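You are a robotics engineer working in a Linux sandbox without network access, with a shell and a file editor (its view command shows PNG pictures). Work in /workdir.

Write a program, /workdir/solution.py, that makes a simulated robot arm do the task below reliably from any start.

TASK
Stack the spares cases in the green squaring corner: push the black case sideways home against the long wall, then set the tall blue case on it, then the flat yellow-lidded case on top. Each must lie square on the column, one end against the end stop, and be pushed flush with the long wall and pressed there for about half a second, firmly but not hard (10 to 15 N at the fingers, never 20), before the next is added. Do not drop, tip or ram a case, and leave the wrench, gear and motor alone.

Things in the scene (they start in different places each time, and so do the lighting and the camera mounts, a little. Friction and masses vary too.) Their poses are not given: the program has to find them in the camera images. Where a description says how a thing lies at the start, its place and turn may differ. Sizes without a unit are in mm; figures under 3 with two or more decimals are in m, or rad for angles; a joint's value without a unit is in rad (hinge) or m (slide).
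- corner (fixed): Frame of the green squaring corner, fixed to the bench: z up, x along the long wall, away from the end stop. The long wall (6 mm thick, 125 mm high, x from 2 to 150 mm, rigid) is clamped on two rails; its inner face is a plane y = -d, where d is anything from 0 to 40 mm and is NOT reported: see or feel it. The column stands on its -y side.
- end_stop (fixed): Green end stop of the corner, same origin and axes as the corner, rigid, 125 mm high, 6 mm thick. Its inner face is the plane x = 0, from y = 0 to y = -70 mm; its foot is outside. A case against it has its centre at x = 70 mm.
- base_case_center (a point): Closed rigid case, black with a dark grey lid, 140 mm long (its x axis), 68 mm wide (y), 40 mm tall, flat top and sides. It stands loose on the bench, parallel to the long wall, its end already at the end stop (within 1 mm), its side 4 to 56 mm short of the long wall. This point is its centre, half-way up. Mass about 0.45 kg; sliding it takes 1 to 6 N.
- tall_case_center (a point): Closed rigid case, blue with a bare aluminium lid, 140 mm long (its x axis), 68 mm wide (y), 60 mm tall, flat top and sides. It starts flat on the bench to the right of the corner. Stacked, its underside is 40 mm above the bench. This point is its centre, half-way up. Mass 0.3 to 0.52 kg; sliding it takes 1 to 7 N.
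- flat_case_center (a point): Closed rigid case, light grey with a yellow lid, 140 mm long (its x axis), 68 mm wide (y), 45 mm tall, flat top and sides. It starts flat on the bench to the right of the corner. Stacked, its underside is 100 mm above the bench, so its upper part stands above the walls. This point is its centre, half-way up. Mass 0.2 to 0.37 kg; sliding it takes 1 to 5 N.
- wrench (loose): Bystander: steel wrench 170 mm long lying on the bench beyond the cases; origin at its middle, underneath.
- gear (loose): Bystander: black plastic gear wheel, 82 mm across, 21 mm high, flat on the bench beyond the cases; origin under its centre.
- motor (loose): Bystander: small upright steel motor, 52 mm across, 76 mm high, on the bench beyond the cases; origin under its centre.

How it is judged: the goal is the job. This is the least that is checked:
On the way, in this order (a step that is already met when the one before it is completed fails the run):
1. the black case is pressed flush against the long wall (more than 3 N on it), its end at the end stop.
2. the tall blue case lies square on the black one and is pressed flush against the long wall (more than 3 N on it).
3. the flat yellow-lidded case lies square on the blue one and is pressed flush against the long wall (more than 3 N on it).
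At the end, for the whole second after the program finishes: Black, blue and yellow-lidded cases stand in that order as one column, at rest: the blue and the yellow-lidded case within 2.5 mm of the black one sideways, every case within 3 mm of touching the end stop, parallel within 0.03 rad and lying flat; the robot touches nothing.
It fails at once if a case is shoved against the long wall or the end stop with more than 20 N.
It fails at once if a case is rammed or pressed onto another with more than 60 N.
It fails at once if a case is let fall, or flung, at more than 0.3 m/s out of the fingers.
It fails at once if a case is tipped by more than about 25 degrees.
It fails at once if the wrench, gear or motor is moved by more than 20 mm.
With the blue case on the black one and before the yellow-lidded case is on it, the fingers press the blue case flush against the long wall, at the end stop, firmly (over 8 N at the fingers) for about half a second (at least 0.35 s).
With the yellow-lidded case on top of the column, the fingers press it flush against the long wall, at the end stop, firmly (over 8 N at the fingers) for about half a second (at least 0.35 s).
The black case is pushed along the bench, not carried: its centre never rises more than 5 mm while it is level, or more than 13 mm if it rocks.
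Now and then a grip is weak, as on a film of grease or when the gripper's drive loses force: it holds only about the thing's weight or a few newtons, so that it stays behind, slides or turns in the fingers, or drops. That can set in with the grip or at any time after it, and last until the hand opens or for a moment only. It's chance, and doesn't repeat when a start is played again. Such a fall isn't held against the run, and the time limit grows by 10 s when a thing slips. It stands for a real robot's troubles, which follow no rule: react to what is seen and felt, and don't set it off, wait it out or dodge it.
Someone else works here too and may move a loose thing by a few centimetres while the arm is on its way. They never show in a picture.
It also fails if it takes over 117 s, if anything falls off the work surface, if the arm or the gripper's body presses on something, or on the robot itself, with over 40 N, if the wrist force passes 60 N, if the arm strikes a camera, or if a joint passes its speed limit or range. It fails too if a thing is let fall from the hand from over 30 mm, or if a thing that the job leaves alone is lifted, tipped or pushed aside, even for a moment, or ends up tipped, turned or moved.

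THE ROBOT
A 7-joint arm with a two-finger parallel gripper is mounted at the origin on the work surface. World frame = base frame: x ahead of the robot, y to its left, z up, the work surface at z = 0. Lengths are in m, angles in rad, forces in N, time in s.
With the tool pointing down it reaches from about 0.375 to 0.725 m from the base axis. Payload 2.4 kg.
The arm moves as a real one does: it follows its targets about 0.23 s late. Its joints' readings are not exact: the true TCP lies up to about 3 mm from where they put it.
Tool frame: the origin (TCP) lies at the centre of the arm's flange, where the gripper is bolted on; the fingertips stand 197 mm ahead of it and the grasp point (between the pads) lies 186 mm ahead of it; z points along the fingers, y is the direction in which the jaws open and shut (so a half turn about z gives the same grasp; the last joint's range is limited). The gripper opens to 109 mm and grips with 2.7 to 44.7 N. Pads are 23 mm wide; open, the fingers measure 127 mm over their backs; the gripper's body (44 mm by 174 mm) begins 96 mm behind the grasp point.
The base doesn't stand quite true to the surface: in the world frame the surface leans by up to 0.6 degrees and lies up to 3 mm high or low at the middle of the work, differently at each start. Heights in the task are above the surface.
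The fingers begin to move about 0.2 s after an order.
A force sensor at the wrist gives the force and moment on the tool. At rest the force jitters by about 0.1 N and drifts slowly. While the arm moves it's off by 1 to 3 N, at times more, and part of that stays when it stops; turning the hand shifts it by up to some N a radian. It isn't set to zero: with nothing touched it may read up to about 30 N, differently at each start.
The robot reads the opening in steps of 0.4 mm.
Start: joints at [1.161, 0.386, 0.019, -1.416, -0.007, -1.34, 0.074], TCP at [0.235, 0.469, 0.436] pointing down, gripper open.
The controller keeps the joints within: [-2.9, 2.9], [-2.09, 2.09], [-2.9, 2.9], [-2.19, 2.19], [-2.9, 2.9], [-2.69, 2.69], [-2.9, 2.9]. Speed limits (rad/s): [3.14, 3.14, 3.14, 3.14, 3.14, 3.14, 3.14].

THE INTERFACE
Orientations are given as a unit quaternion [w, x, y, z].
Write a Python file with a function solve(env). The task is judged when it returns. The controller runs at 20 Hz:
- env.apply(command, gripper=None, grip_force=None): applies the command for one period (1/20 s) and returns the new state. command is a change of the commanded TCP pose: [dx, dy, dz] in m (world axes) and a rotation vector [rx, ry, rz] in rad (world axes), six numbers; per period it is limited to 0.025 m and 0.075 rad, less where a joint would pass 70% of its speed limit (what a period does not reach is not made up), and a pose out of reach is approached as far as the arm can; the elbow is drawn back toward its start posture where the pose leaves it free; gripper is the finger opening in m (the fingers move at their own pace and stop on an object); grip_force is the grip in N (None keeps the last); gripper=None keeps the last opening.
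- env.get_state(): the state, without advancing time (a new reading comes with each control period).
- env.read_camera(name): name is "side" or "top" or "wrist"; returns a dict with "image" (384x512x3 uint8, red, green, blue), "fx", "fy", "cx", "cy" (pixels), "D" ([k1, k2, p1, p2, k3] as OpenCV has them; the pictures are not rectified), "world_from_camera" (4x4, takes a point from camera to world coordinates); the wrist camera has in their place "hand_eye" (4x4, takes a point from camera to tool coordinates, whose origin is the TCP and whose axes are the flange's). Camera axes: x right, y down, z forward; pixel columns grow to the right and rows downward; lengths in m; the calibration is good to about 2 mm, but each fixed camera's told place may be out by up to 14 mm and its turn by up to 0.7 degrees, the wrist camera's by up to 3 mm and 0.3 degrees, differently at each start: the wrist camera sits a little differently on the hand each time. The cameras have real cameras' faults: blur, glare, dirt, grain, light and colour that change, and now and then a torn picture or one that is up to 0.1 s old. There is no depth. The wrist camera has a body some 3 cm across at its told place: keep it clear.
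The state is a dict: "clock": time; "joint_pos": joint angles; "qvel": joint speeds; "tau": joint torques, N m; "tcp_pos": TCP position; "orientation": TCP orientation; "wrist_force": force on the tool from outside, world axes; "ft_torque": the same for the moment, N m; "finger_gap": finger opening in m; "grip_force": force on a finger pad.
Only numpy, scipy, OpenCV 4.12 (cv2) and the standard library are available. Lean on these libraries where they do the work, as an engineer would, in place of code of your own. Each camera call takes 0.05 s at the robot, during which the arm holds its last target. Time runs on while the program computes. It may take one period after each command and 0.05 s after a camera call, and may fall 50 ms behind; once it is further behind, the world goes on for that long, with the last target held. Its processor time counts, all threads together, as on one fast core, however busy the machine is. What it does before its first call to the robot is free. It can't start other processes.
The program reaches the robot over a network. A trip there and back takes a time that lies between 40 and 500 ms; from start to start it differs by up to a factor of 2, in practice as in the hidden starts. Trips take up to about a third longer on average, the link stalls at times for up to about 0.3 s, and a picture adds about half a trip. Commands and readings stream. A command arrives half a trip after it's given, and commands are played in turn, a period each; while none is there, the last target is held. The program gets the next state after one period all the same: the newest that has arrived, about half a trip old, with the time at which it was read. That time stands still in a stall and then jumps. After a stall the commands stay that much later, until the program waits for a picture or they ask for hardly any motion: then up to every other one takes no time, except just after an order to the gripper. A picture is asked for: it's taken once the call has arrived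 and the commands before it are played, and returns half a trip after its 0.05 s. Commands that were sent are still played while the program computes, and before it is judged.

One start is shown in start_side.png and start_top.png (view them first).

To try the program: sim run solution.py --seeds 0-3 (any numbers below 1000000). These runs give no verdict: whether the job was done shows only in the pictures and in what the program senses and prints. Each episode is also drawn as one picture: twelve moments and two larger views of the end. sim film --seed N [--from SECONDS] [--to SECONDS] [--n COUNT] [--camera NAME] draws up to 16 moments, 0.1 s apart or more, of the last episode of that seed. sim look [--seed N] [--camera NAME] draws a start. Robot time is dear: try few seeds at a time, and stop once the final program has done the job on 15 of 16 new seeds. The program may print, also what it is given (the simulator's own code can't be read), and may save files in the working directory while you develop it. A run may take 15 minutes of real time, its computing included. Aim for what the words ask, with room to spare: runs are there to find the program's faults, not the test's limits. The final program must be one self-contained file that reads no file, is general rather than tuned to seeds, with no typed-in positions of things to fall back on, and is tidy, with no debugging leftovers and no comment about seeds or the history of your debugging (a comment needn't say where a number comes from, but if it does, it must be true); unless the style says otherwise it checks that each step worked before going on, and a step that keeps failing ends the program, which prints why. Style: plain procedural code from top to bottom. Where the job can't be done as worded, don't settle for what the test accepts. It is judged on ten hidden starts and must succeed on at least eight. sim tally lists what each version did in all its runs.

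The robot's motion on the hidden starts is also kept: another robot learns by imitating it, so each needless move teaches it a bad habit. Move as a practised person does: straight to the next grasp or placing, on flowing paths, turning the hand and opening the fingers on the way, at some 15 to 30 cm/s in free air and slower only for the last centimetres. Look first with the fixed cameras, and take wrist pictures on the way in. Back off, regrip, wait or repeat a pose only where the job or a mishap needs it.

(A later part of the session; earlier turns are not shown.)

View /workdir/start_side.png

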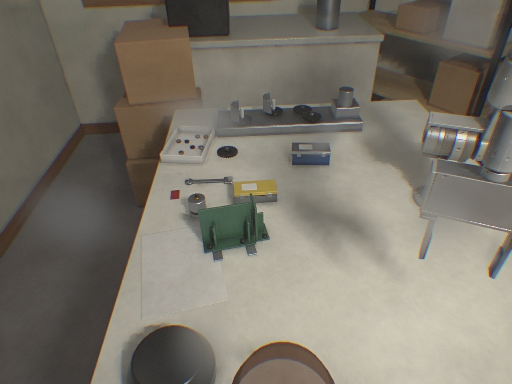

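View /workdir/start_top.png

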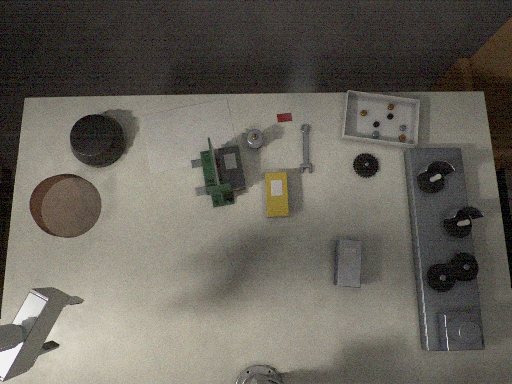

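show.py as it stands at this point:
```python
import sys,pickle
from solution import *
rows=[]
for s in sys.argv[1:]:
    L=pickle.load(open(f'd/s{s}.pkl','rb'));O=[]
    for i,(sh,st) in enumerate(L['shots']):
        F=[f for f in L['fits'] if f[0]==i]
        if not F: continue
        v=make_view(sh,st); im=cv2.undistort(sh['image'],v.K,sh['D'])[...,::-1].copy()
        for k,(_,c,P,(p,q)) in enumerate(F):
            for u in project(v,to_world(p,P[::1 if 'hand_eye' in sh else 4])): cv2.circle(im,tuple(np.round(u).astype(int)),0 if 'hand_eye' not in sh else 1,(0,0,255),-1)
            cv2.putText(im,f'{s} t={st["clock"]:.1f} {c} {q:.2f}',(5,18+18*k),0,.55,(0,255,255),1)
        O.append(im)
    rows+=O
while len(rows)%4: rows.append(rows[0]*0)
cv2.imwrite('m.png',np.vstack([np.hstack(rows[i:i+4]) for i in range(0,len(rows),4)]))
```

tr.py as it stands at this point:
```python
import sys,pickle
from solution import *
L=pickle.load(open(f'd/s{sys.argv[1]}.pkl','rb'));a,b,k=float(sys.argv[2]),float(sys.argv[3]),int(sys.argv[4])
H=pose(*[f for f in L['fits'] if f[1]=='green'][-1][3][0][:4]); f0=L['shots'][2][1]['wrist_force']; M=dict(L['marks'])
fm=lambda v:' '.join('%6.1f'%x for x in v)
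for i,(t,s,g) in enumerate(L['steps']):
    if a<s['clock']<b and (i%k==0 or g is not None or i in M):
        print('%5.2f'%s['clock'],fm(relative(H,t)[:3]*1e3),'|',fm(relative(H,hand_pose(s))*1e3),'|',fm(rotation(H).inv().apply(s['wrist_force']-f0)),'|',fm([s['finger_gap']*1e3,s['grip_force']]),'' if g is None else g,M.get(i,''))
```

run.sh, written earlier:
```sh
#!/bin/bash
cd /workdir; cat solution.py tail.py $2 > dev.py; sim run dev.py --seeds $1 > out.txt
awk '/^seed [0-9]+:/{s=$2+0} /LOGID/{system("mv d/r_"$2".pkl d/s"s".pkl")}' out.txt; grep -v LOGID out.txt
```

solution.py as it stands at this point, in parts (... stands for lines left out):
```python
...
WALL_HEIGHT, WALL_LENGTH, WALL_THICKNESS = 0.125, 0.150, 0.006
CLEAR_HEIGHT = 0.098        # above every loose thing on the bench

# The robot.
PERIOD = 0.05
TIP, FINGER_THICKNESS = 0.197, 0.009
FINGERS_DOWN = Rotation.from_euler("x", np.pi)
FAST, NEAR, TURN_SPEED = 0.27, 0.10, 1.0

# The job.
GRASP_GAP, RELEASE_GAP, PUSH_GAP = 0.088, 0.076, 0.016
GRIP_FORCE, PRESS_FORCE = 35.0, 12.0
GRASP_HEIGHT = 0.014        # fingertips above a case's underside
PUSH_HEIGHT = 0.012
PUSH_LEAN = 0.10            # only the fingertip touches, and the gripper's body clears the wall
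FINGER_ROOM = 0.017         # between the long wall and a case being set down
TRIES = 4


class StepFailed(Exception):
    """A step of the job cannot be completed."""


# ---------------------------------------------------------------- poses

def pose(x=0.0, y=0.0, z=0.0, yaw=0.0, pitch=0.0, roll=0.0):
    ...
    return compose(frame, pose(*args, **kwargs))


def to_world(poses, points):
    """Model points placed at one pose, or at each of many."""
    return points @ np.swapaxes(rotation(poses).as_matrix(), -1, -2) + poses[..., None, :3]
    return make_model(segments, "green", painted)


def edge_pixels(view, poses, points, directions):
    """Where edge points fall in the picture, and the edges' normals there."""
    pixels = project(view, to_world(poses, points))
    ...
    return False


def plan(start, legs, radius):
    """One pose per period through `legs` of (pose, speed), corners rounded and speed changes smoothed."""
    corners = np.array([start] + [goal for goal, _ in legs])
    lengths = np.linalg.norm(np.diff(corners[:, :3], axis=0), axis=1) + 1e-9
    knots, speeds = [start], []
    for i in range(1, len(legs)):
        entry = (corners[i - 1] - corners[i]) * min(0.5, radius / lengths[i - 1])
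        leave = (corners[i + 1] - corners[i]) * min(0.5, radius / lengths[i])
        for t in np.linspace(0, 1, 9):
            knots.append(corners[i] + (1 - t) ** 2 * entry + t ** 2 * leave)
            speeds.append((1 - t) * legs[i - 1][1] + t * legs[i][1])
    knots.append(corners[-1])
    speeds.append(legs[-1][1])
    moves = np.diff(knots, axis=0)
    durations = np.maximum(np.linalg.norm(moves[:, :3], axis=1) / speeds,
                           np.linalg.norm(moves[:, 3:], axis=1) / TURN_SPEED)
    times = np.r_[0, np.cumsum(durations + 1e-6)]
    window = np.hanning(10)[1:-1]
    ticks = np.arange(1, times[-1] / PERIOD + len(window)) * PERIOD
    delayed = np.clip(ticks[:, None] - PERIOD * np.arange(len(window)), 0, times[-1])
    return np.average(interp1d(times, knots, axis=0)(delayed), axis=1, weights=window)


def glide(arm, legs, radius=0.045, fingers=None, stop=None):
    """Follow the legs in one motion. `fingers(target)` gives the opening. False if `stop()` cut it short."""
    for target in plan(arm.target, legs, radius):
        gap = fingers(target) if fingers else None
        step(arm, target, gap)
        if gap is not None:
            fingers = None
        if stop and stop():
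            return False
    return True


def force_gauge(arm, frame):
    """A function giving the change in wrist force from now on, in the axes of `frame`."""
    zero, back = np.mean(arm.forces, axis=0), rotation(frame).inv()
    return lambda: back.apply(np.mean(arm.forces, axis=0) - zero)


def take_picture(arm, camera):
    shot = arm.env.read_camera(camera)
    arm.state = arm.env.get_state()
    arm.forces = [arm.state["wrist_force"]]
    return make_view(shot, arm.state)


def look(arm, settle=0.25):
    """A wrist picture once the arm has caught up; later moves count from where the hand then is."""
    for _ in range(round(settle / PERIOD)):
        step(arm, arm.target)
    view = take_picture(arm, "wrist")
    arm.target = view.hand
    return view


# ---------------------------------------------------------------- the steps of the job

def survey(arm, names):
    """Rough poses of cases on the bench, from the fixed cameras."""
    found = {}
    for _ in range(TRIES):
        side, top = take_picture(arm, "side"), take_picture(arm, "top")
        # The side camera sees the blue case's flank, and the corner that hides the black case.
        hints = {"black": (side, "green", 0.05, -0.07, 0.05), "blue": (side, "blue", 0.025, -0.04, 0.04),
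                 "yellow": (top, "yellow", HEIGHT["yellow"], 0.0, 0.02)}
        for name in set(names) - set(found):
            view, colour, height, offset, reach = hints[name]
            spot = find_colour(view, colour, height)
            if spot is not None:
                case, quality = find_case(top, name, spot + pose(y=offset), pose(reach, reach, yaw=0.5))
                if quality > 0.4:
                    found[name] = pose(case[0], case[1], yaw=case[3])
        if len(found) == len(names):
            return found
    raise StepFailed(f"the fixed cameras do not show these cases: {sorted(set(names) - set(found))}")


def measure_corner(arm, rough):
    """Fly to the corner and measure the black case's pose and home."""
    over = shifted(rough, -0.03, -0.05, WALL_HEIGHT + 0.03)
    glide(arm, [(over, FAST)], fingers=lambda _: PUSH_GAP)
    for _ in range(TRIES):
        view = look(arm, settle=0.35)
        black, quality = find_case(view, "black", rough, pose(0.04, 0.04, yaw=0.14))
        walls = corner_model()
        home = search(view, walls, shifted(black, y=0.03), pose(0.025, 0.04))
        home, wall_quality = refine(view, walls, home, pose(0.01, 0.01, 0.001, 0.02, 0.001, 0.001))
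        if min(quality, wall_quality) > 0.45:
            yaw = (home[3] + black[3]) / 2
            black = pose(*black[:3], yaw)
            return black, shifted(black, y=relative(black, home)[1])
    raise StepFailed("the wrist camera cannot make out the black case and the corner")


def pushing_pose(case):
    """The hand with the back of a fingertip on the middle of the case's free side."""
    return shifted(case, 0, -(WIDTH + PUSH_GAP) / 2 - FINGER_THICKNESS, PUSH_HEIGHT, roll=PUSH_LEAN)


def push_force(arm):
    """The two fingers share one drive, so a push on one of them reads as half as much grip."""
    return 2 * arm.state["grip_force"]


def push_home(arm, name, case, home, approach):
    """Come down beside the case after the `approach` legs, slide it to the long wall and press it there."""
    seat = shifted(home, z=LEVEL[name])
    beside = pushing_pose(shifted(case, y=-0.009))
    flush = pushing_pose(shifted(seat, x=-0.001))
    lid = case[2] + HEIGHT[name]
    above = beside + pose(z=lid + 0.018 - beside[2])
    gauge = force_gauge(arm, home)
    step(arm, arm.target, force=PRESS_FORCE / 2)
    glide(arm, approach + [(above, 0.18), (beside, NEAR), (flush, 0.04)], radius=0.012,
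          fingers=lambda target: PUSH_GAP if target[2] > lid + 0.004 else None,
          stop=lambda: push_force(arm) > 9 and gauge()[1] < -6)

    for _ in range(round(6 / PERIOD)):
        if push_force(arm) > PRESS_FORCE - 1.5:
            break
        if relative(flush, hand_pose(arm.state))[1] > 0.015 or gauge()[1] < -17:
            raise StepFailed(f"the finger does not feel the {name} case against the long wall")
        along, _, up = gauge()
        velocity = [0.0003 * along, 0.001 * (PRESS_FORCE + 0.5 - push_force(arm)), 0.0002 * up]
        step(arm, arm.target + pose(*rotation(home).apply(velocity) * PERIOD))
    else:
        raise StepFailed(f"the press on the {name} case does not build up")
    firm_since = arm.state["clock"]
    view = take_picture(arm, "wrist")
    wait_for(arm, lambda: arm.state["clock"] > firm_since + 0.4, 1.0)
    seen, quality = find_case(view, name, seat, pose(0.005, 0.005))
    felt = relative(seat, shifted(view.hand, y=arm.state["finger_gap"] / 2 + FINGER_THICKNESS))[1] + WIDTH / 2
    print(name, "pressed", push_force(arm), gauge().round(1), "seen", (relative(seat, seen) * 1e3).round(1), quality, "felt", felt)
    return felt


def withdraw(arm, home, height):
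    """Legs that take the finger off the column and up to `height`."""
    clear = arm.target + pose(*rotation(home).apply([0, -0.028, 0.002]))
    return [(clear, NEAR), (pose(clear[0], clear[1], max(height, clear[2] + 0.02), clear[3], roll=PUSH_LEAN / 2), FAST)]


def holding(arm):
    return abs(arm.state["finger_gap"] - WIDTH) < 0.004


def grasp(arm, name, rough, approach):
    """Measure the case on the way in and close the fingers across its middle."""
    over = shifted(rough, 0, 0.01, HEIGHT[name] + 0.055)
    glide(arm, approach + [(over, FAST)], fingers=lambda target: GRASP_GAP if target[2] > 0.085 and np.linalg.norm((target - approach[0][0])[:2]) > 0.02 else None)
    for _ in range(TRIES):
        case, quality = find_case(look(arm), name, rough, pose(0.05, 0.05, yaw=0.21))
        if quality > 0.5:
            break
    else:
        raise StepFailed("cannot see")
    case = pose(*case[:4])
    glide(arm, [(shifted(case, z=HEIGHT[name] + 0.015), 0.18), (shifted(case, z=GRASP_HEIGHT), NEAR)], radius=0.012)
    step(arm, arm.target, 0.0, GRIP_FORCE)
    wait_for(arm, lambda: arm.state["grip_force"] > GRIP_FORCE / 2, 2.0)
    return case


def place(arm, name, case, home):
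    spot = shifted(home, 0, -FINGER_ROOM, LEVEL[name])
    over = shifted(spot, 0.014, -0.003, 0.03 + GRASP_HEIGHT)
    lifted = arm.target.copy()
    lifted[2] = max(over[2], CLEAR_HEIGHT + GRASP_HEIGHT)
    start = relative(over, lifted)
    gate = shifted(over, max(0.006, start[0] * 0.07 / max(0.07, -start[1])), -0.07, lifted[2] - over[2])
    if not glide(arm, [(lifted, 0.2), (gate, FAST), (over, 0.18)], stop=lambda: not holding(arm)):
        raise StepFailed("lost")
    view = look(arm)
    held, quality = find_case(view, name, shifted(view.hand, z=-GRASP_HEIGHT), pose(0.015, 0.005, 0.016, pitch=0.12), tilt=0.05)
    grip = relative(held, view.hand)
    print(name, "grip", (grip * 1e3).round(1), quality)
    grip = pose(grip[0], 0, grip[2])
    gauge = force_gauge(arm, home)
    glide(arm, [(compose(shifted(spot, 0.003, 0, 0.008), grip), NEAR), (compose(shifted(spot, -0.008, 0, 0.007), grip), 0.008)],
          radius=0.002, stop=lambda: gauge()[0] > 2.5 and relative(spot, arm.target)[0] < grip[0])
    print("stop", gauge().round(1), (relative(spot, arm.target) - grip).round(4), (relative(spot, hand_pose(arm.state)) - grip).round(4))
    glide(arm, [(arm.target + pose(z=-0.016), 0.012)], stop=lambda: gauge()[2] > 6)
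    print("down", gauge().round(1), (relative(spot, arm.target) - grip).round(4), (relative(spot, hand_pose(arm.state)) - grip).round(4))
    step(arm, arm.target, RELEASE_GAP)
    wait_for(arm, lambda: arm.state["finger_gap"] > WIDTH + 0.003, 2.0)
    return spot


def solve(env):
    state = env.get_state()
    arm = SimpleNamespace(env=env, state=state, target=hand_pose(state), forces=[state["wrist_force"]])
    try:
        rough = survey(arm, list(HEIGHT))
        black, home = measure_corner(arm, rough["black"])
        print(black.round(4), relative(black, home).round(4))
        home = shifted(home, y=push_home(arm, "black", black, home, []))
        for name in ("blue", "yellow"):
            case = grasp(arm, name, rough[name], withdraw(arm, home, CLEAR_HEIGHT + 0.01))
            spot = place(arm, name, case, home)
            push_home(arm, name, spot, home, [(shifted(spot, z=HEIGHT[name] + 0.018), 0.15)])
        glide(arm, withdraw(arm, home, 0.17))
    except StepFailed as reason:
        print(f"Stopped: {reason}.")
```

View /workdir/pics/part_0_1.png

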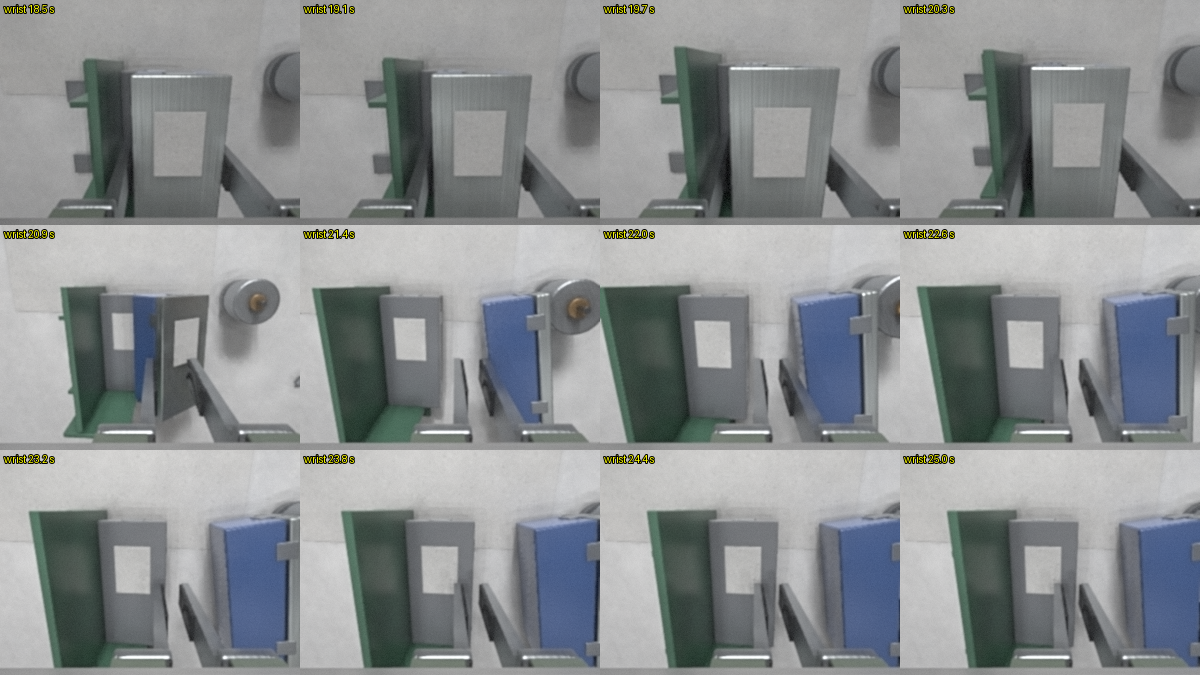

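```bash
cd /workdir; python3 - <<'E'
s=open('solution.py').read()
a=s.index("# The robot.");b=s.index("class StepFailed")
s=s[:a]+'''# The robot.
PERIOD = 0.05
TIP, FINGER_THICKNESS, FINGER_WIDTH = 0.197, 0.009, 0.023
FINGERS_DOWN = Rotation.from_euler("x", np.pi)
FAST, BRISK, NEAR, SLIDE = 0.26, 0.18, 0.10, 0.04
ACCELERATION, TURN_SPEED = 0.7, 1.0

# The job.
GRASP_GAP, RELEASE_GAP, PUSH_GAP = 0.090, 0.076, 0.020
GRIP_FORCE, PRESS_FORCE = 22.0, 12.0
GRASP_HEIGHT = 0.016        # fingertips above a case's underside
PUSH_HEIGHT = 0.013         # low, so that the case slides and does not tip
PUSH_LEAN = 0.10            # only the fingertip touches, and the gripper's body clears the wall
PRESS_DEPTH = 0.012         # the arm yields about 1 mm per newton
FINGER_ROOM = 0.017         # between the long wall and a case being set down
HOP = 0.032                 # fingertips above a lid that they cross
END_GAP_LIMIT = 0.0022
TRIES = 4


'''+s[b:]
s=s.replace('''def edge_pixels(''','''def wall_end_model():
    """The upright edge at the long wall's free end, about home."""
    end, wall = WALL_LENGTH - LENGTH / 2, WIDTH / 2
    painted = [[end - 0.002, wall, z] for z in np.linspace(0.04, 0.12, 9)]
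    return make_model([[[end, wall, 0.02], [end, wall, WALL_HEIGHT]]], "green", painted)


def edge_pixels(''')
a=s.index("def plan(")
s=s[:a]+'''def plan(start, legs, radius):
    """One pose per period through `legs` of (pose, speed), with rounded corners and gentle acceleration."""
    corners = np.array([start] + [goal for goal, _ in legs])
    lengths = np.linalg.norm(np.diff(corners[:, :3], axis=0), axis=1) + 1e-9
    t = np.linspace(0, 1, 41)[1:, None]
    knots, limits = [start], []
    for i, (corner, speed) in enumerate(legs):
        last = i == len(legs) - 1
        entry = (corners[i] - corner) * (0 if last else min(0.5, radius / lengths[i]))
        knots += list((1 - t) * knots[-1] + t * (corner + entry))
        limits += [speed] * len(t)
        if not last:
            leave = (corners[i + 2] - corner) * min(0.5, radius / lengths[i + 1])
            knots += list(corner + (1 - t) ** 2 * entry + t ** 2 * leave)
            limits += list(np.minimum(np.linspace(speed, legs[i + 1][1], len(t)), np.sqrt(1.5 * ACCELERATION * radius)))

    moves = np.diff(knots, axis=0)
    distances, turns = np.linalg.norm(moves[:, :3], axis=1), np.linalg.norm(moves[:, 3:], axis=1)
    along = np.r_[0, np.cumsum(distances) - distances / 2, distances.sum()]
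    reachable = np.r_[0.005, limits, 0.005] ** 2 + 2 * ACCELERATION * np.abs(along[1:-1, None] - along)
    durations = np.maximum(distances / np.sqrt(reachable.min(axis=1)), turns / TURN_SPEED)
    times = np.r_[0, np.cumsum(durations + 1e-6)]
    window = np.hanning(7)[1:-1]
    ticks = np.arange(1, times[-1] / PERIOD + len(window)) * PERIOD
    delayed = np.clip(ticks[:, None] - PERIOD * np.arange(len(window)), 0, times[-1])
    return np.average(interp1d(times, knots, axis=0)(delayed), axis=1, weights=window)


def glide(arm, legs, radius=0.045, gap=None, gap_above=0.0, stop=None):
    """Follow the legs in one motion, setting the fingers to `gap` once they are higher than `gap_above`.

    Returns False if `stop()` cut the motion short.
    """
    for target in plan(arm.target, legs, radius):
        if gap is not None and target[2] > gap_above:
            step(arm, target, gap)
            gap = None
        else:
            step(arm, target)
        if stop and stop():
            return False
    return True


def creep(arm, frame, velocity):
    """Move on for one period at a velocity given in the axes of `frame`."""
    step(arm, arm.target + pose(*rotation(frame).apply(velocity) * PERIOD))


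def force_gauge(arm, frame):
    """A function giving the change in wrist force from now on, in the axes of `frame`."""
    zero, back = np.mean(arm.forces, axis=0), rotation(frame).inv()
    return lambda: back.apply(np.mean(arm.forces, axis=0) - zero)


def push_force(arm):
    """The two fingers share one drive, so a push on the back of one reads as half as much grip."""
    return 2 * arm.state["grip_force"]


def holding(arm):
    return abs(arm.state["finger_gap"] - WIDTH) < 0.004


def take_picture(arm, camera, settle=0.0):
    """A view from the camera, after giving the arm `settle` seconds to catch up with its target."""
    for _ in range(round(settle / PERIOD)):
        step(arm, arm.target)
    shot = arm.env.read_camera(camera)
    arm.state = arm.env.get_state()
    arm.forces = [arm.state["wrist_force"]]
    return make_view(shot, arm.state)


# ---------------------------------------------------------------- finding things

def survey(arm, names):
    """Rough poses of cases on the bench, from the fixed cameras."""
    found = {}
    for _ in range(TRIES):
        side, top = take_picture(arm, "side"), take_picture(arm, "top")
        # Each search starts from a coloured patch: the camera that shows it, its colour and height,
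        # how far to its right the case's middle is, and how far around that to search.
        hints = {"black": (side, "green", 0.05, 0.07, 0.05),
                 "blue": (side, "blue", 0.025, 0.04, 0.04),
                 "yellow": (top, "yellow", HEIGHT["yellow"], 0.0, 0.02)}
        for name in sorted(set(names) - set(found)):
            view, colour, height, offset, reach = hints[name]
            spot = find_colour(view, colour, height)
            if spot is not None:
                case, quality = find_case(top, name, spot - pose(y=offset), pose(reach, reach, yaw=0.5))
                if quality > 0.5:
                    found[name] = pose(case[0], case[1], yaw=case[3])
        if len(found) == len(names):
            return found
    raise StepFailed(f"the fixed cameras do not show the {' or '.join(set(names) - set(found))} case lying flat")


def measure_corner(arm, rough):
    """Fly to the corner and measure the black case's pose and home."""
    glide(arm, [(shifted(rough, -0.03, -0.05, WALL_HEIGHT + 0.03), FAST)], gap=PUSH_GAP)
    walls = corner_model()
    for _ in range(TRIES):
        view = take_picture(arm, "wrist", settle=0.35)
        black, quality = find_case(view, "black", rough, pose(0.045, 0.045, yaw=0.14))
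        home = search(view, walls, shifted(black, y=0.03), pose(0.04, 0.045, yaw=0.14))
        home, wall_quality = refine(view, walls, home, pose(0.01, 0.01, 0.001, 0.1, 0.001, 0.001))
        if min(quality, wall_quality) > 0.45:
            arm.target = view.hand      # the arm is at rest: count later moves from its readings here
            return pose(*black[:4]), pose(home[0], home[1], black[2], home[3])
    raise StepFailed("the wrist camera cannot make out the black case and the corner")


def measure_case(arm, name, rough, approach):
    """Fly over a case on the bench, opening the fingers on the way, and measure its pose."""
    over = shifted(rough, 0, 0.01, HEIGHT[name] + 0.06)
    glide(arm, approach + [(over, FAST)], gap=GRASP_GAP, gap_above=approach[-1][0][2] - 0.015)
    view = take_picture(arm, "wrist", settle=0.3)
    case, quality = find_case(view, name, rough, pose(0.06, 0.06, yaw=0.28))
    return pose(*case[:4]) if quality > 0.5 else find_again(arm, name, rough)


def find_again(arm, name, near):
    """Look from higher up for a case that was last known `near` a pose; it may lie on another case."""
    for attempt in range(TRIES):
        if attempt == 2:
            near = survey(arm, [name])[name]
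        if attempt in (0, 2):
            over = at_height(near, LEVEL[name] + HEIGHT[name] + 0.055)
            glide(arm, [(at_height(arm.target, over[2]), BRISK), (over, FAST)], 0.02, GRASP_GAP, over[2] - 0.02)
        view = take_picture(arm, "wrist", settle=0.4)
        fits = [find_case(view, name, at_height(near, z), pose(0.07, 0.07, yaw=0.49)) for z in (0, LEVEL[name])]
        case, quality = max(fits, key=lambda fit: fit[1])
        if quality > 0.45:
            return pose(*case[:4])
    raise StepFailed(f"the {name} case is not to be seen lying flat")


# ---------------------------------------------------------------- picking and placing

def grasp(arm, name, case, gap):
    """Close the fingers across the middle of the case. True if they hold it."""
    gauge = force_gauge(arm, case)
    legs = [(shifted(case, z=HEIGHT[name] + 0.025), BRISK), (shifted(case, z=GRASP_HEIGHT), NEAR)]
    if not glide(arm, legs, 0.015, gap, stop=lambda: gauge()[2] > 8):
        glide(arm, [(hand_pose(arm.state) + pose(z=0.01), FAST)])
        return False
    step(arm, arm.target, 0.0, GRIP_FORCE)
    return wait_for(arm, lambda: holding(arm) and arm.state["grip_force"] > GRIP_FORCE / 2, 1.8)


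def carry(arm, name, spot):
    """Bring the case over its spot. Returns the hand's pose on the case, or None if the case is gone."""
    over = shifted(spot, 0.012, -0.003, 0.028 + GRASP_HEIGHT)
    lifted = at_height(arm.target, max(over[2], CLEAR_HEIGHT + GRASP_HEIGHT))
    start = relative(over, lifted)
    # The case enters from the open side, so that it does not sweep across the end stop.
    gate = shifted(over, max(0.008, start[0] * 0.07 / max(0.07, -start[1])), -0.07, lifted[2] - over[2])
    legs = [(lifted, BRISK), (gate, FAST)] if start[1] < -0.07 else []
    if not glide(arm, legs + [(over, BRISK)], stop=lambda: not holding(arm)):
        return None
    for _ in range(2):
        view = take_picture(arm, "wrist", settle=0.15)
        if not holding(arm):
            return None
        expected = shifted(view.hand, z=-GRASP_HEIGHT)
        case, quality = find_case(view, name, expected, pose(0.01, 0.005, 0.008))
        if quality < 0.7:
            slid = shifted(expected, z=-0.016)
            turned, turned_quality = find_case(view, name, slid, pose(0.025, 0.005, 0.024, pitch=0.36), tilt=0.05)
            if turned_quality > quality + 0.15:
                case, quality = turned, turned_quality
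        if quality > 0.4:
            x, _, z, _, pitch, _ = relative(case, view.hand)
            return pose(x, 0, z, pitch=pitch)
    return pose(z=GRASP_HEIGHT)     # felt but not made out: touch will find the column


def set_down(arm, spot, grip):
    """Lower the case along the end stop until the column bears it. Returns its pose, or None if it is gone."""
    gauge = force_gauge(arm, spot)

    def landed():
        return gauge()[2] > 6 or not holding(arm)

    def offset():
        return relative(compose(spot, grip), arm.target)

    legs = [(compose(shifted(spot, 0.003, 0, 0.009), grip), NEAR), (compose(shifted(spot, -0.001, 0, 0.004), grip), 0.02)]
    glide(arm, legs, 0.004, stop=landed)
    at_stop = False
    while not landed() and offset()[2] > -0.014:
        at_stop = at_stop or gauge()[0] > 1.5
        creep(arm, spot, [0.0006 * (gauge()[0] - 3), 0, -0.008])
    if not holding(arm):
        return None
    rest = hand_pose(arm.state)[2]
    step(arm, arm.target + pose(z=rest - 0.001 - arm.target[2]))
    while not at_stop and gauge()[0] < 3 and offset()[0] > -0.004:
        creep(arm, spot, [-0.006, 0, 0])
    return spot + pose(z=rest - compose(spot, grip)[2])


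def release(arm):
    step(arm, arm.target, RELEASE_GAP)
    if not wait_for(arm, lambda: arm.state["grip_force"] < 1 and abs(arm.state["finger_gap"] - WIDTH) > 0.001, 2.5):
        raise StepFailed("the fingers do not open")


def stack(arm, name, case, home, sight_error):
    """Put the case on the column, a finger's room from the long wall. Returns its pose there."""
    spot = shifted(home, 0, -FINGER_ROOM, LEVEL[name])
    for _ in range(TRIES):
        case = shifted(case, y=sight_error)
        room = -relative(home, case)[1]
        if room < FINGER_ROOM + 0.008 and case[2] > spot[2] - 0.01:
            return case     # it slipped out on to the column, and can be pushed from there
        if grasp(arm, name, case, min(GRASP_GAP, WIDTH + room - FINGER_THICKNESS)):
            grip = carry(arm, name, spot)
            placed = None if grip is None else set_down(arm, spot, grip)
            if placed is not None:
                release(arm)
                return placed
        print(f"The fingers have no hold on the {name} case; looking for it again.")
        last_known = hand_pose(arm.state)
        if arm.state["grip_force"] > 1 and arm.state["finger_gap"] > WIDTH / 2:
            release(arm)
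        case = find_again(arm, name, last_known)
    raise StepFailed(f"the {name} case keeps slipping out of the fingers")


# ---------------------------------------------------------------- pushing

def hop_to(arm, name, case, goal):
    """Legs that rise clear of the case's lid, cross it and come down at `goal`, and the height they cross at."""
    height = case[2] + HEIGHT[name] + HOP
    rise = [(at_height(arm.target, height), BRISK)] if arm.target[2] < height else []
    return rise + [(goal + pose(z=height - goal[2]), BRISK), (goal, NEAR)], height


def pushing_pose(case):
    """The hand with the back of a fingertip on the middle of the case's free side."""
    return shifted(case, 0, -(WIDTH + PUSH_GAP) / 2 - FINGER_THICKNESS, PUSH_HEIGHT, roll=PUSH_LEAN)


def press_to_wall(arm, name, case, seat):
    """Slide the case to the long wall and press it there. Returns a picture of the press.

    The grip force is set so that the pushing finger gives way at PRESS_FORCE, however late the commands are.
    """
    step(arm, arm.target, force=PRESS_FORCE / 2)
    gauge = force_gauge(arm, seat)
    legs, height = hop_to(arm, name, case, pushing_pose(shifted(case, y=-0.012)))
    legs += [(pushing_pose(shifted(seat, -0.001, -0.003)), SLIDE), (pushing_pose(shifted(seat, -0.001, PRESS_DEPTH)), 0.025)]
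    glide(arm, legs, 0.014, PUSH_GAP, height - 0.007)
    view = take_picture(arm, "wrist")

    def firm():
        return push_force(arm) > PRESS_FORCE - 1.5

    while not firm():
        if relative(pushing_pose(seat), arm.target)[1] > PRESS_DEPTH + 0.012 or gauge()[1] < -17:
            raise StepFailed(f"the finger does not feel the {name} case against the long wall")
        creep(arm, seat, [0, 0.004, 0])
    # The force stays on for some 0.4 s more, until the order to let go has reached the fingertip.
    firm_since = arm.state["clock"]
    wait_for(arm, lambda: arm.state["clock"] > firm_since + 0.15, 0.6)
    return view


def press_to_end_stop(arm, name, case, seat):
    """Slide the case lengthways to the end stop with the fingers' edges, which lean out for reach."""
    lean = 0.2
    behind = (LENGTH + FINGER_WIDTH) / 2 + 0.004
    on_end = pose(behind, -0.016, HEIGHT[name] - 0.018, pitch=-lean, roll=lean)
    goal = shifted(seat, y=relative(seat, case)[1])
    legs, height = hop_to(arm, name, case, compose(shifted(case, x=0.014), on_end))
    gauge = force_gauge(arm, seat)
    glide(arm, legs + [(compose(shifted(goal, x=0.001), on_end), 0.02)], 0.014, PUSH_GAP, height - 0.007)
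    while gauge()[0] < 8.5 and relative(compose(goal, on_end), arm.target)[0] > -0.01:
        creep(arm, seat, [-0.0025, 0, 0])
    glide(arm, [(compose(shifted(goal, x=0.016), on_end), NEAR)])
    return goal


def withdraw(arm, name, home):
    """Legs that take the pushing finger off the column and up clear of it."""
    clear = arm.target + pose(*rotation(home).apply([0, -0.04, 0]))
    return [(clear, NEAR), (at_height(clear, max(CLEAR_HEIGHT, LEVEL[name] + HEIGHT[name] + HOP)), FAST)]


def square_up(arm, name, case, home):
    """Press the case into the corner and check it. Returns home as seen and felt at this case."""
    for _ in range(TRIES):
        seat = at_height(home, case[2])
        x, y = relative(seat, case)[:2]
        if x > END_GAP_LIMIT + (0.003 if _ == 0 else 0) and y > -FINGER_ROOM - 0.008:
            case = press_to_end_stop(arm, name, case, seat)
        view = press_to_wall(arm, name, case, seat)
        felt = shifted(hand_pose(arm.state), y=arm.state["finger_gap"] / 2 + FINGER_THICKNESS + WIDTH / 2)
        wall_shift = relative(seat, felt)[1]
        seen, quality = find_case(view, name, shifted(seat, x=0.015), pose(0.025, 0.005))
        wall_end = wall_end_model()
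        corner, wall_quality = refine(view, wall_end, search(view, wall_end, home, pose(x=0.005)), pose(0.01, *[1e-4] * 5))
        end_gap = relative(corner, seen)[0]
        print(name, "F", round(push_force(arm), 1), "seen", (relative(seat, seen) * 1e3).round(1)[:4], round(quality, 2), "felt", round(wall_shift * 1e3, 1), "gap", round(end_gap * 1e3, 1), round(wall_quality, 2))
        return shifted(home, relative(home, corner)[0], wall_shift)


def solve(env):
    state = env.get_state()
    arm = SimpleNamespace(env=env, state=state, target=hand_pose(state), forces=[state["wrist_force"]])
    try:
        rough = survey(arm, list(HEIGHT))
        black, home_seen = measure_corner(arm, rough["black"])
        print(black.round(4), relative(home_seen, black).round(4))
        home = square_up(arm, "black", black, home_seen)
        sight_error = np.clip(relative(home_seen, home)[1], -0.003, 0.003)
        for below, name in (("black", "blue"), ("blue", "yellow")):
            case = measure_case(arm, name, rough[name], withdraw(arm, below, home))
            case = stack(arm, name, case, home, sight_error)
            square_up(arm, name, case, home)
        glide(arm, withdraw(arm, "yellow", home))
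    except StepFailed as reason:
        print(f"Stopped: {reason}.")
'''
s=s.replace('''def to_world(''','''def at_height(frame, z):
    """A level pose above or below `frame`."""
    return pose(frame[0], frame[1], z, frame[3])


def to_world(''')
open('solution.py','w').write(s)
E
./run.sh 1-3; python3 show.py 2 3; python3 tr.py 1 14 25 3
```

View /workdir/m.png

```text
seed 1: ran (43.0 s, 0.59 s of it while the program computed)
  peaks (forces smoothed over 0.04 s; joint_speed as a share of its limit): {'wrist_N': 12.35, 'joint_speed': 0.23}
  printed:
    [ 0.6746  0.1365 -0.0023  0.2245  0.      0.    ] [ 0.0006 -0.0251  0.      0.0003  0.      0.    ]
    black F 11.5 seen [-1.6 -0.2  0.6 -0.7] 0.81 felt -3.1 gap -1.3 0.94
    blue F 10.9 seen [-0.3  3.  -0.3  2.3] 0.69 felt -0.1 gap -0.3 1.0
    yellow F 11.1 seen [0.8 1.9 0.6 1.3] 0.86 felt -0.1 gap 0.9 0.88
seed 2: ran (42.13 s, 0.78 s of it while the program computed)
  peaks (forces smoothed over 0.04 s; joint_speed as a share of its limit): {'wrist_N': 17.86, 'joint_speed': 0.26}; upsets: ['tall_case was moved 19 mm at 10.8 s']
  printed:
    [ 6.548e-01  1.814e-01 -1.000e-04 -2.054e-01  0.000e+00  0.000e+00] [ 0.0006 -0.0381  0.     -0.0019  0.      0.    ]
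    black F 11.7 seen [ 1.1 -0.3 -0.1 -1.8] 0.94 felt -0.4 gap 0.8 0.74
    blue F 11.1 seen [-0.7  0.3 -1.5 -3.7] 0.78 felt -0.4 gap -0.6 0.77
    yellow F 11.0 seen [ 1.3 -0.9 -0.4 -3.9] 0.88 felt -0.8 gap 1.8 0.92
seed 3: ran (43.41 s, 0.6 s of it while the program computed)
  peaks (forces smoothed over 0.04 s; joint_speed as a share of its limit): {'wrist_N': 16.29, 'joint_speed': 0.14}; upsets: ['tall_case was moved 25 mm at 5.5 s']
  printed:
    [ 0.6516  0.2028 -0.0021  0.0436  0.      0.    ] [ 0.001  -0.0215  0.     -0.0016  0.      0.    ]
    black F 11.9 seen [-0.4 -0.2  2.2 -9.8] 0.83 felt -0.9 gap -0.3 0.68
    blue F 11.1 seen [-2.2  1.1 -0.5  2. ] 0.77 felt -0.1 gap -1.7 0.81
    yellow F 11.1 seen [-1.3  0.  -0.2 -6.3] 0.84 felt -0.3 gap -0.5 0.81
seed 1 drawn, picture: /workdir/pics/film_13_1.png
seed 2 drawn, picture: /workdir/pics/film_13_2.png
seed 3 drawn, picture: /workdir/pics/film_13_3.png
3 run
14.09  -28.7 -114.4  116.3 |  -96.9 -149.0   59.9 -482.3    2.2   -0.7 |   -0.1    0.5   -4.2 |   67.9   22.0  
14.23   -0.8  -96.1  114.4 |  -92.9 -147.9   84.0 -461.7    5.0   -2.9 |   -1.9   -0.9   -2.4 |   67.9   22.0  
14.40   14.3  -71.0  106.8 |  -72.7 -139.6  107.2 -383.6   -0.3   -1.3 |   -0.4    0.1   -2.4 |   67.9   22.0  
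14.55   15.0  -45.7   95.9 |  -45.6 -126.2  115.3 -272.8   -0.9   -1.1 |   -0.8    0.8   -4.3 |   67.9   22.0  
14.67   12.8  -26.7   87.1 |  -23.0 -113.6  116.5 -179.3   -2.2   -1.2 |    0.6   -0.5   -3.7 |   67.9   22.0  
14.86   12.1  -20.3   84.1 |    4.4  -86.8  111.2  -63.0   -4.7   -0.9 |    0.9   -0.6   -2.7 |   67.9   22.0  
14.99   12.1  -20.0   84.0 |   11.1  -64.0  102.9  -24.0   -1.3   -0.2 |    0.1   -0.3   -3.8 |   67.9   22.0  
15.63   12.0  -20.0   83.9 |   11.9  -21.5   84.5   -0.8    0.6   -0.8 |    0.1   -0.4   -4.6 |   67.9   22.0  pic
15.82   10.0  -19.3   79.2 |   11.9  -21.1   84.2   -0.9    0.4   -0.5 |    0.3   -0.3   -4.6 |   67.9   22.0  
15.99    5.1  -17.7   67.6 |   12.0  -20.8   84.1   -0.7    0.1   -0.3 |    0.1   -0.4   -4.4 |   67.9   22.0  
16.15    1.5  -17.0   60.9 |   12.0  -20.6   83.7   -0.9   -0.3   -0.3 |    0.3   -0.2   -4.1 |   67.9   22.0  
16.30   -0.3  -17.0   58.5 |   10.9  -20.0   78.9   -0.9   -2.3   -0.0 |    0.5    0.4   -3.9 |   67.9   22.0  
16.46   -0.8  -17.0   57.9 |    6.1  -18.5   68.9   -0.1    0.5    0.1 |    0.3   -0.0   -4.8 |   67.9   22.0  
16.62   -1.0  -17.0   56.7 |    1.6  -17.7   60.8   -0.1    3.4   -0.1 |    0.7   -0.1   -4.6 |   67.9   22.0  
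16.73   -1.3  -17.0   55.5 |    0.5  -17.5   58.6   -4.8    0.9   -0.1 |    0.4    0.0   -4.2 |   67.9   22.0  
16.89   -1.6  -17.0   54.3 |    0.5  -17.5   57.9   -1.9   -3.5    0.1 |    0.6   -0.2   -4.2 |   67.9   22.0  
17.04   -1.8  -17.0   53.1 |    0.5  -17.5   57.4   -2.4   -5.4    0.0 |    2.0   -0.4   -4.0 |   67.9   22.0  
17.15   -1.9  -17.0   51.9 |    0.5  -17.5   57.0   -2.1   -6.3    0.0 |    3.7    0.0   -3.8 |   67.9   22.0  
17.36   -1.9  -17.0   50.7 |    0.5  -17.5   56.2   -1.9   -7.8   -0.0 |    6.0   -0.3   -3.5 |   67.9   22.0  
17.48   -1.7  -17.0   49.5 |    0.5  -17.5   55.9   -1.9   -8.6   -0.0 |    5.9    0.1   -1.7 |   67.9   22.0  
17.67   -1.5  -17.0   48.3 |    0.4  -17.5   55.8   -1.7   -9.4   -0.0 |    5.1    0.1    3.2 |   67.9   22.0  
17.77   -1.4  -17.0   54.8 |    0.4  -17.5   55.7   -1.6   -9.8   -0.0 |    4.9    0.2    6.5 |   67.9   22.0 0.076 
17.95   -1.4  -17.0   54.8 |    0.4  -17.5   55.7   -1.6  -10.4    0.0 |    3.6    0.4    8.7 |   67.9   22.0  
18.07   -1.4  -17.0   54.8 |    0.5  -17.5   55.7   -1.5  -10.6    0.0 |    2.6    0.5   10.4 |   67.9   22.0  
18.24   -1.4  -17.0   54.8 |    0.4  -17.5   55.7   -1.4  -10.3   -0.1 |    5.3    0.2    6.0 |   67.9   22.0  
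18.39   -1.4  -17.0   54.8 |   -3.2  -18.0   55.3    4.1    0.2   -1.1 |    1.0   -0.3    0.1 |   74.1    0.0  
18.57   -1.4  -17.0   57.5 |   -3.9  -17.8   54.5    0.9    3.2   -0.9 |    0.0   -0.2    0.2 |   76.0    0.0  
18.69   -1.4  -17.0   72.8 |   -2.8  -17.6   54.6    0.5    1.2   -0.5 |    0.6   -0.4   -0.0 |   76.0    0.0  
18.78   -1.4  -17.0   98.4 |   -2.3  -17.6   54.7    0.1    0.1   -0.4 |    0.1   -0.0   -0.1 |   76.0    0.0  
18.99   -1.4  -18.0  121.5 |   -1.7  -17.5   55.3   -0.7   -0.7   -0.2 |    0.4   -0.2   -0.3 |   76.0    0.0  
19.07   -1.3  -20.1  126.9 |   -2.1  -17.5   56.4   -0.7    1.7   -0.1 |    0.1   -0.5   -0.7 |   76.0    0.0 0.02 
19.12   -1.1  -29.3  132.9 |   -2.5  -17.6   59.0   -0.8    3.7   -0.2 |   -0.3   -0.8   -1.6 |   76.0    0.0  
19.30   -0.6  -52.1  133.8 |   -1.7  -18.2   81.0   -1.3    1.6   -1.4 |    0.2   -0.6   -1.0 |   76.0    0.0  
19.42   -0.1  -73.3  131.8 |   -1.1  -17.6   99.3   -0.2    0.3   -1.0 |    0.4   -0.2    0.2 |   76.0    0.0  
19.60    0.0  -81.6  119.3 |   -0.6  -21.5  121.9    2.9   -0.5    9.6 |   -0.1    0.2    0.8 |   71.8    0.0  
19.71    0.1  -82.0  104.2 |   -0.6  -32.1  128.6    3.3    0.0   25.1 |   -0.4   -0.4    0.5 |   57.8    0.0  
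19.90    0.1  -82.0   89.2 |    0.2  -60.1  134.8   -0.2   -3.6   61.5 |    0.2    0.2    0.2 |   29.9    0.0  
20.06    0.1  -82.0   74.2 |   -0.6  -83.2  128.4  -10.9   -2.1   76.9 |   -2.2   -0.6    0.5 |   20.2    0.0  
20.21   -0.0  -79.8   61.1 |    2.2  -80.2  115.1   -2.3   -6.4   98.3 |    0.3    1.2    0.1 |   20.2    0.0  
20.32   -0.3  -73.0   55.5 |    1.8  -77.5  103.0    4.8   -3.2  101.1 |    0.5   -0.4   -0.2 |   20.2    0.0  
20.48   -0.5  -66.7   54.8 |    1.3  -78.6   87.8    4.6   -1.9  101.1 |    0.5   -0.7   -0.7 |   20.2    0.0  
20.66   -0.7  -61.1   54.8 |    0.3  -81.6   70.3   -0.9   -0.5  100.5 |   -0.2   -0.7   -0.5 |   20.2    0.0  
20.81   -0.8  -56.1   54.8 |   -0.7  -81.7   60.8   -6.7    0.6   98.8 |   -0.2   -1.3   -0.4 |   20.2    0.0  
20.93   -0.9  -51.7   54.8 |   -0.5  -74.0   57.2   -3.3    0.1  100.4 |    0.3   -0.9   -0.4 |   20.2    0.0  
21.11   -0.9  -47.7   54.8 |   -0.4  -66.8   54.9   -0.4    0.1   97.1 |    0.5   -0.9    0.5 |   20.2    0.4  
21.24   -0.9  -44.0   54.8 |   -0.9  -61.6   53.6   -3.1    1.8   99.6 |    0.4   -1.3    0.1 |   20.2    0.4  
21.41   -0.9  -41.3   54.8 |   -1.2  -55.7   52.9   -1.4    2.6   99.6 |    0.7   -1.4   -0.5 |   20.2    0.3  
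22.07   -0.9  -40.8   54.8 |   -1.7  -52.8   54.1   -6.2    0.7   86.5 |    1.3   -9.0   -3.8 |   19.8    4.4  pic
22.16   -0.9  -40.2   54.8 |   -1.7  -52.8   54.1   -6.2    0.7   86.4 |    1.4   -9.1   -3.9 |   19.8    4.4  
22.37   -0.9  -39.6   54.8 |   -1.7  -52.8   54.1   -6.3    0.7   86.3 |    1.4   -9.0   -3.8 |   19.8    4.4  
22.52   -0.9  -39.0   54.8 |   -1.7  -52.8   54.1   -6.3    0.7   86.1 |    1.2   -9.4   -3.8 |   19.8    4.5  
22.66   -0.9  -38.4   54.8 |   -1.7  -52.8   54.1   -6.3    0.6   85.7 |    1.4   -9.5   -3.8 |   19.8    4.6  
22.82   -0.9  -37.8   54.8 |   -1.7  -52.8   54.1   -6.3    0.5   84.9 |    1.5  -10.0   -3.8 |   19.8    4.8  
22.96   -0.9  -37.2   54.8 |   -1.7  -52.8   54.2   -6.3    0.4   84.2 |    1.4  -10.1   -3.8 |   19.8    5.0  
23.11   -0.9  -36.6   54.8 |   -1.7  -52.8   54.2   -6.4    0.3   83.5 |    1.6  -10.5   -3.9 |   19.8    5.2  
23.27   -0.9  -36.4   54.8 |   -1.7  -52.8   54.2   -6.4    0.2   82.7 |    1.5  -11.1   -4.0 |   19.8    5.4  
23.42   -0.9  -37.1   54.8 |   -1.7  -52.8   54.2   -6.4    0.2   82.0 |    1.7  -11.5   -3.9 |   19.8    5.6  
23.57   -0.9  -45.8   54.8 |   -1.7  -52.8   54.2   -6.6    0.1   81.2 |    1.8  -11.9   -4.0 |   19.8    5.8  
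23.69   -0.9  -61.0   56.7 |   -1.7  -52.7   54.2   -6.8    0.1   80.9 |    1.8  -11.9   -4.2 |   19.8    5.9  
23.86   -0.9  -73.7   75.0 |   -1.7  -52.7   54.2   -6.9    0.1   80.8 |    1.6  -11.9   -4.1 |   19.8    5.9  
24.02   -2.4  -78.7  106.1 |   -1.8  -52.9   54.2   -8.2   -0.2   85.1 |    2.9   -6.6   -4.8 |   19.8    3.4  
24.11   -8.2  -88.1  122.9 |   -2.5  -53.0   54.9   -5.0    1.7   93.1 |    0.8   -2.4   -2.0 |   19.8    1.0 0.09 
24.16  -12.9  -95.7  127.8 |   -2.7  -53.1   55.9   -1.2    3.1   97.4 |   -0.2   -1.4   -0.9 |   19.8    0.6  
24.26  -30.3 -124.0  130.7 |   -2.2  -55.4   60.0    2.4    4.4  100.2 |    0.6   -1.0   -0.2 |   20.2    0.0  
24.48  -50.4 -156.6  128.4 |   -1.8  -74.1   92.3   -0.4   -0.3   56.3 |    1.8   -0.3   -0.3 |   20.2    0.0  
24.61  -70.9 -189.8  125.9 |   -6.3  -81.7  112.6   -4.5   -1.3   29.9 |    0.6    0.1   -0.2 |   20.6    0.0  
24.77  -91.3 -222.9  123.5 |  -20.1 -107.4  127.0  -30.0   -3.1    8.6 |    2.0    0.5   -1.1 |   40.7    0.0  
24.91 -111.7 -256.0  121.0 |  -36.4 -136.0  128.7  -59.8   -1.5    1.3 |    0.2   -0.1   -0.9 |   60.1    0.0
```

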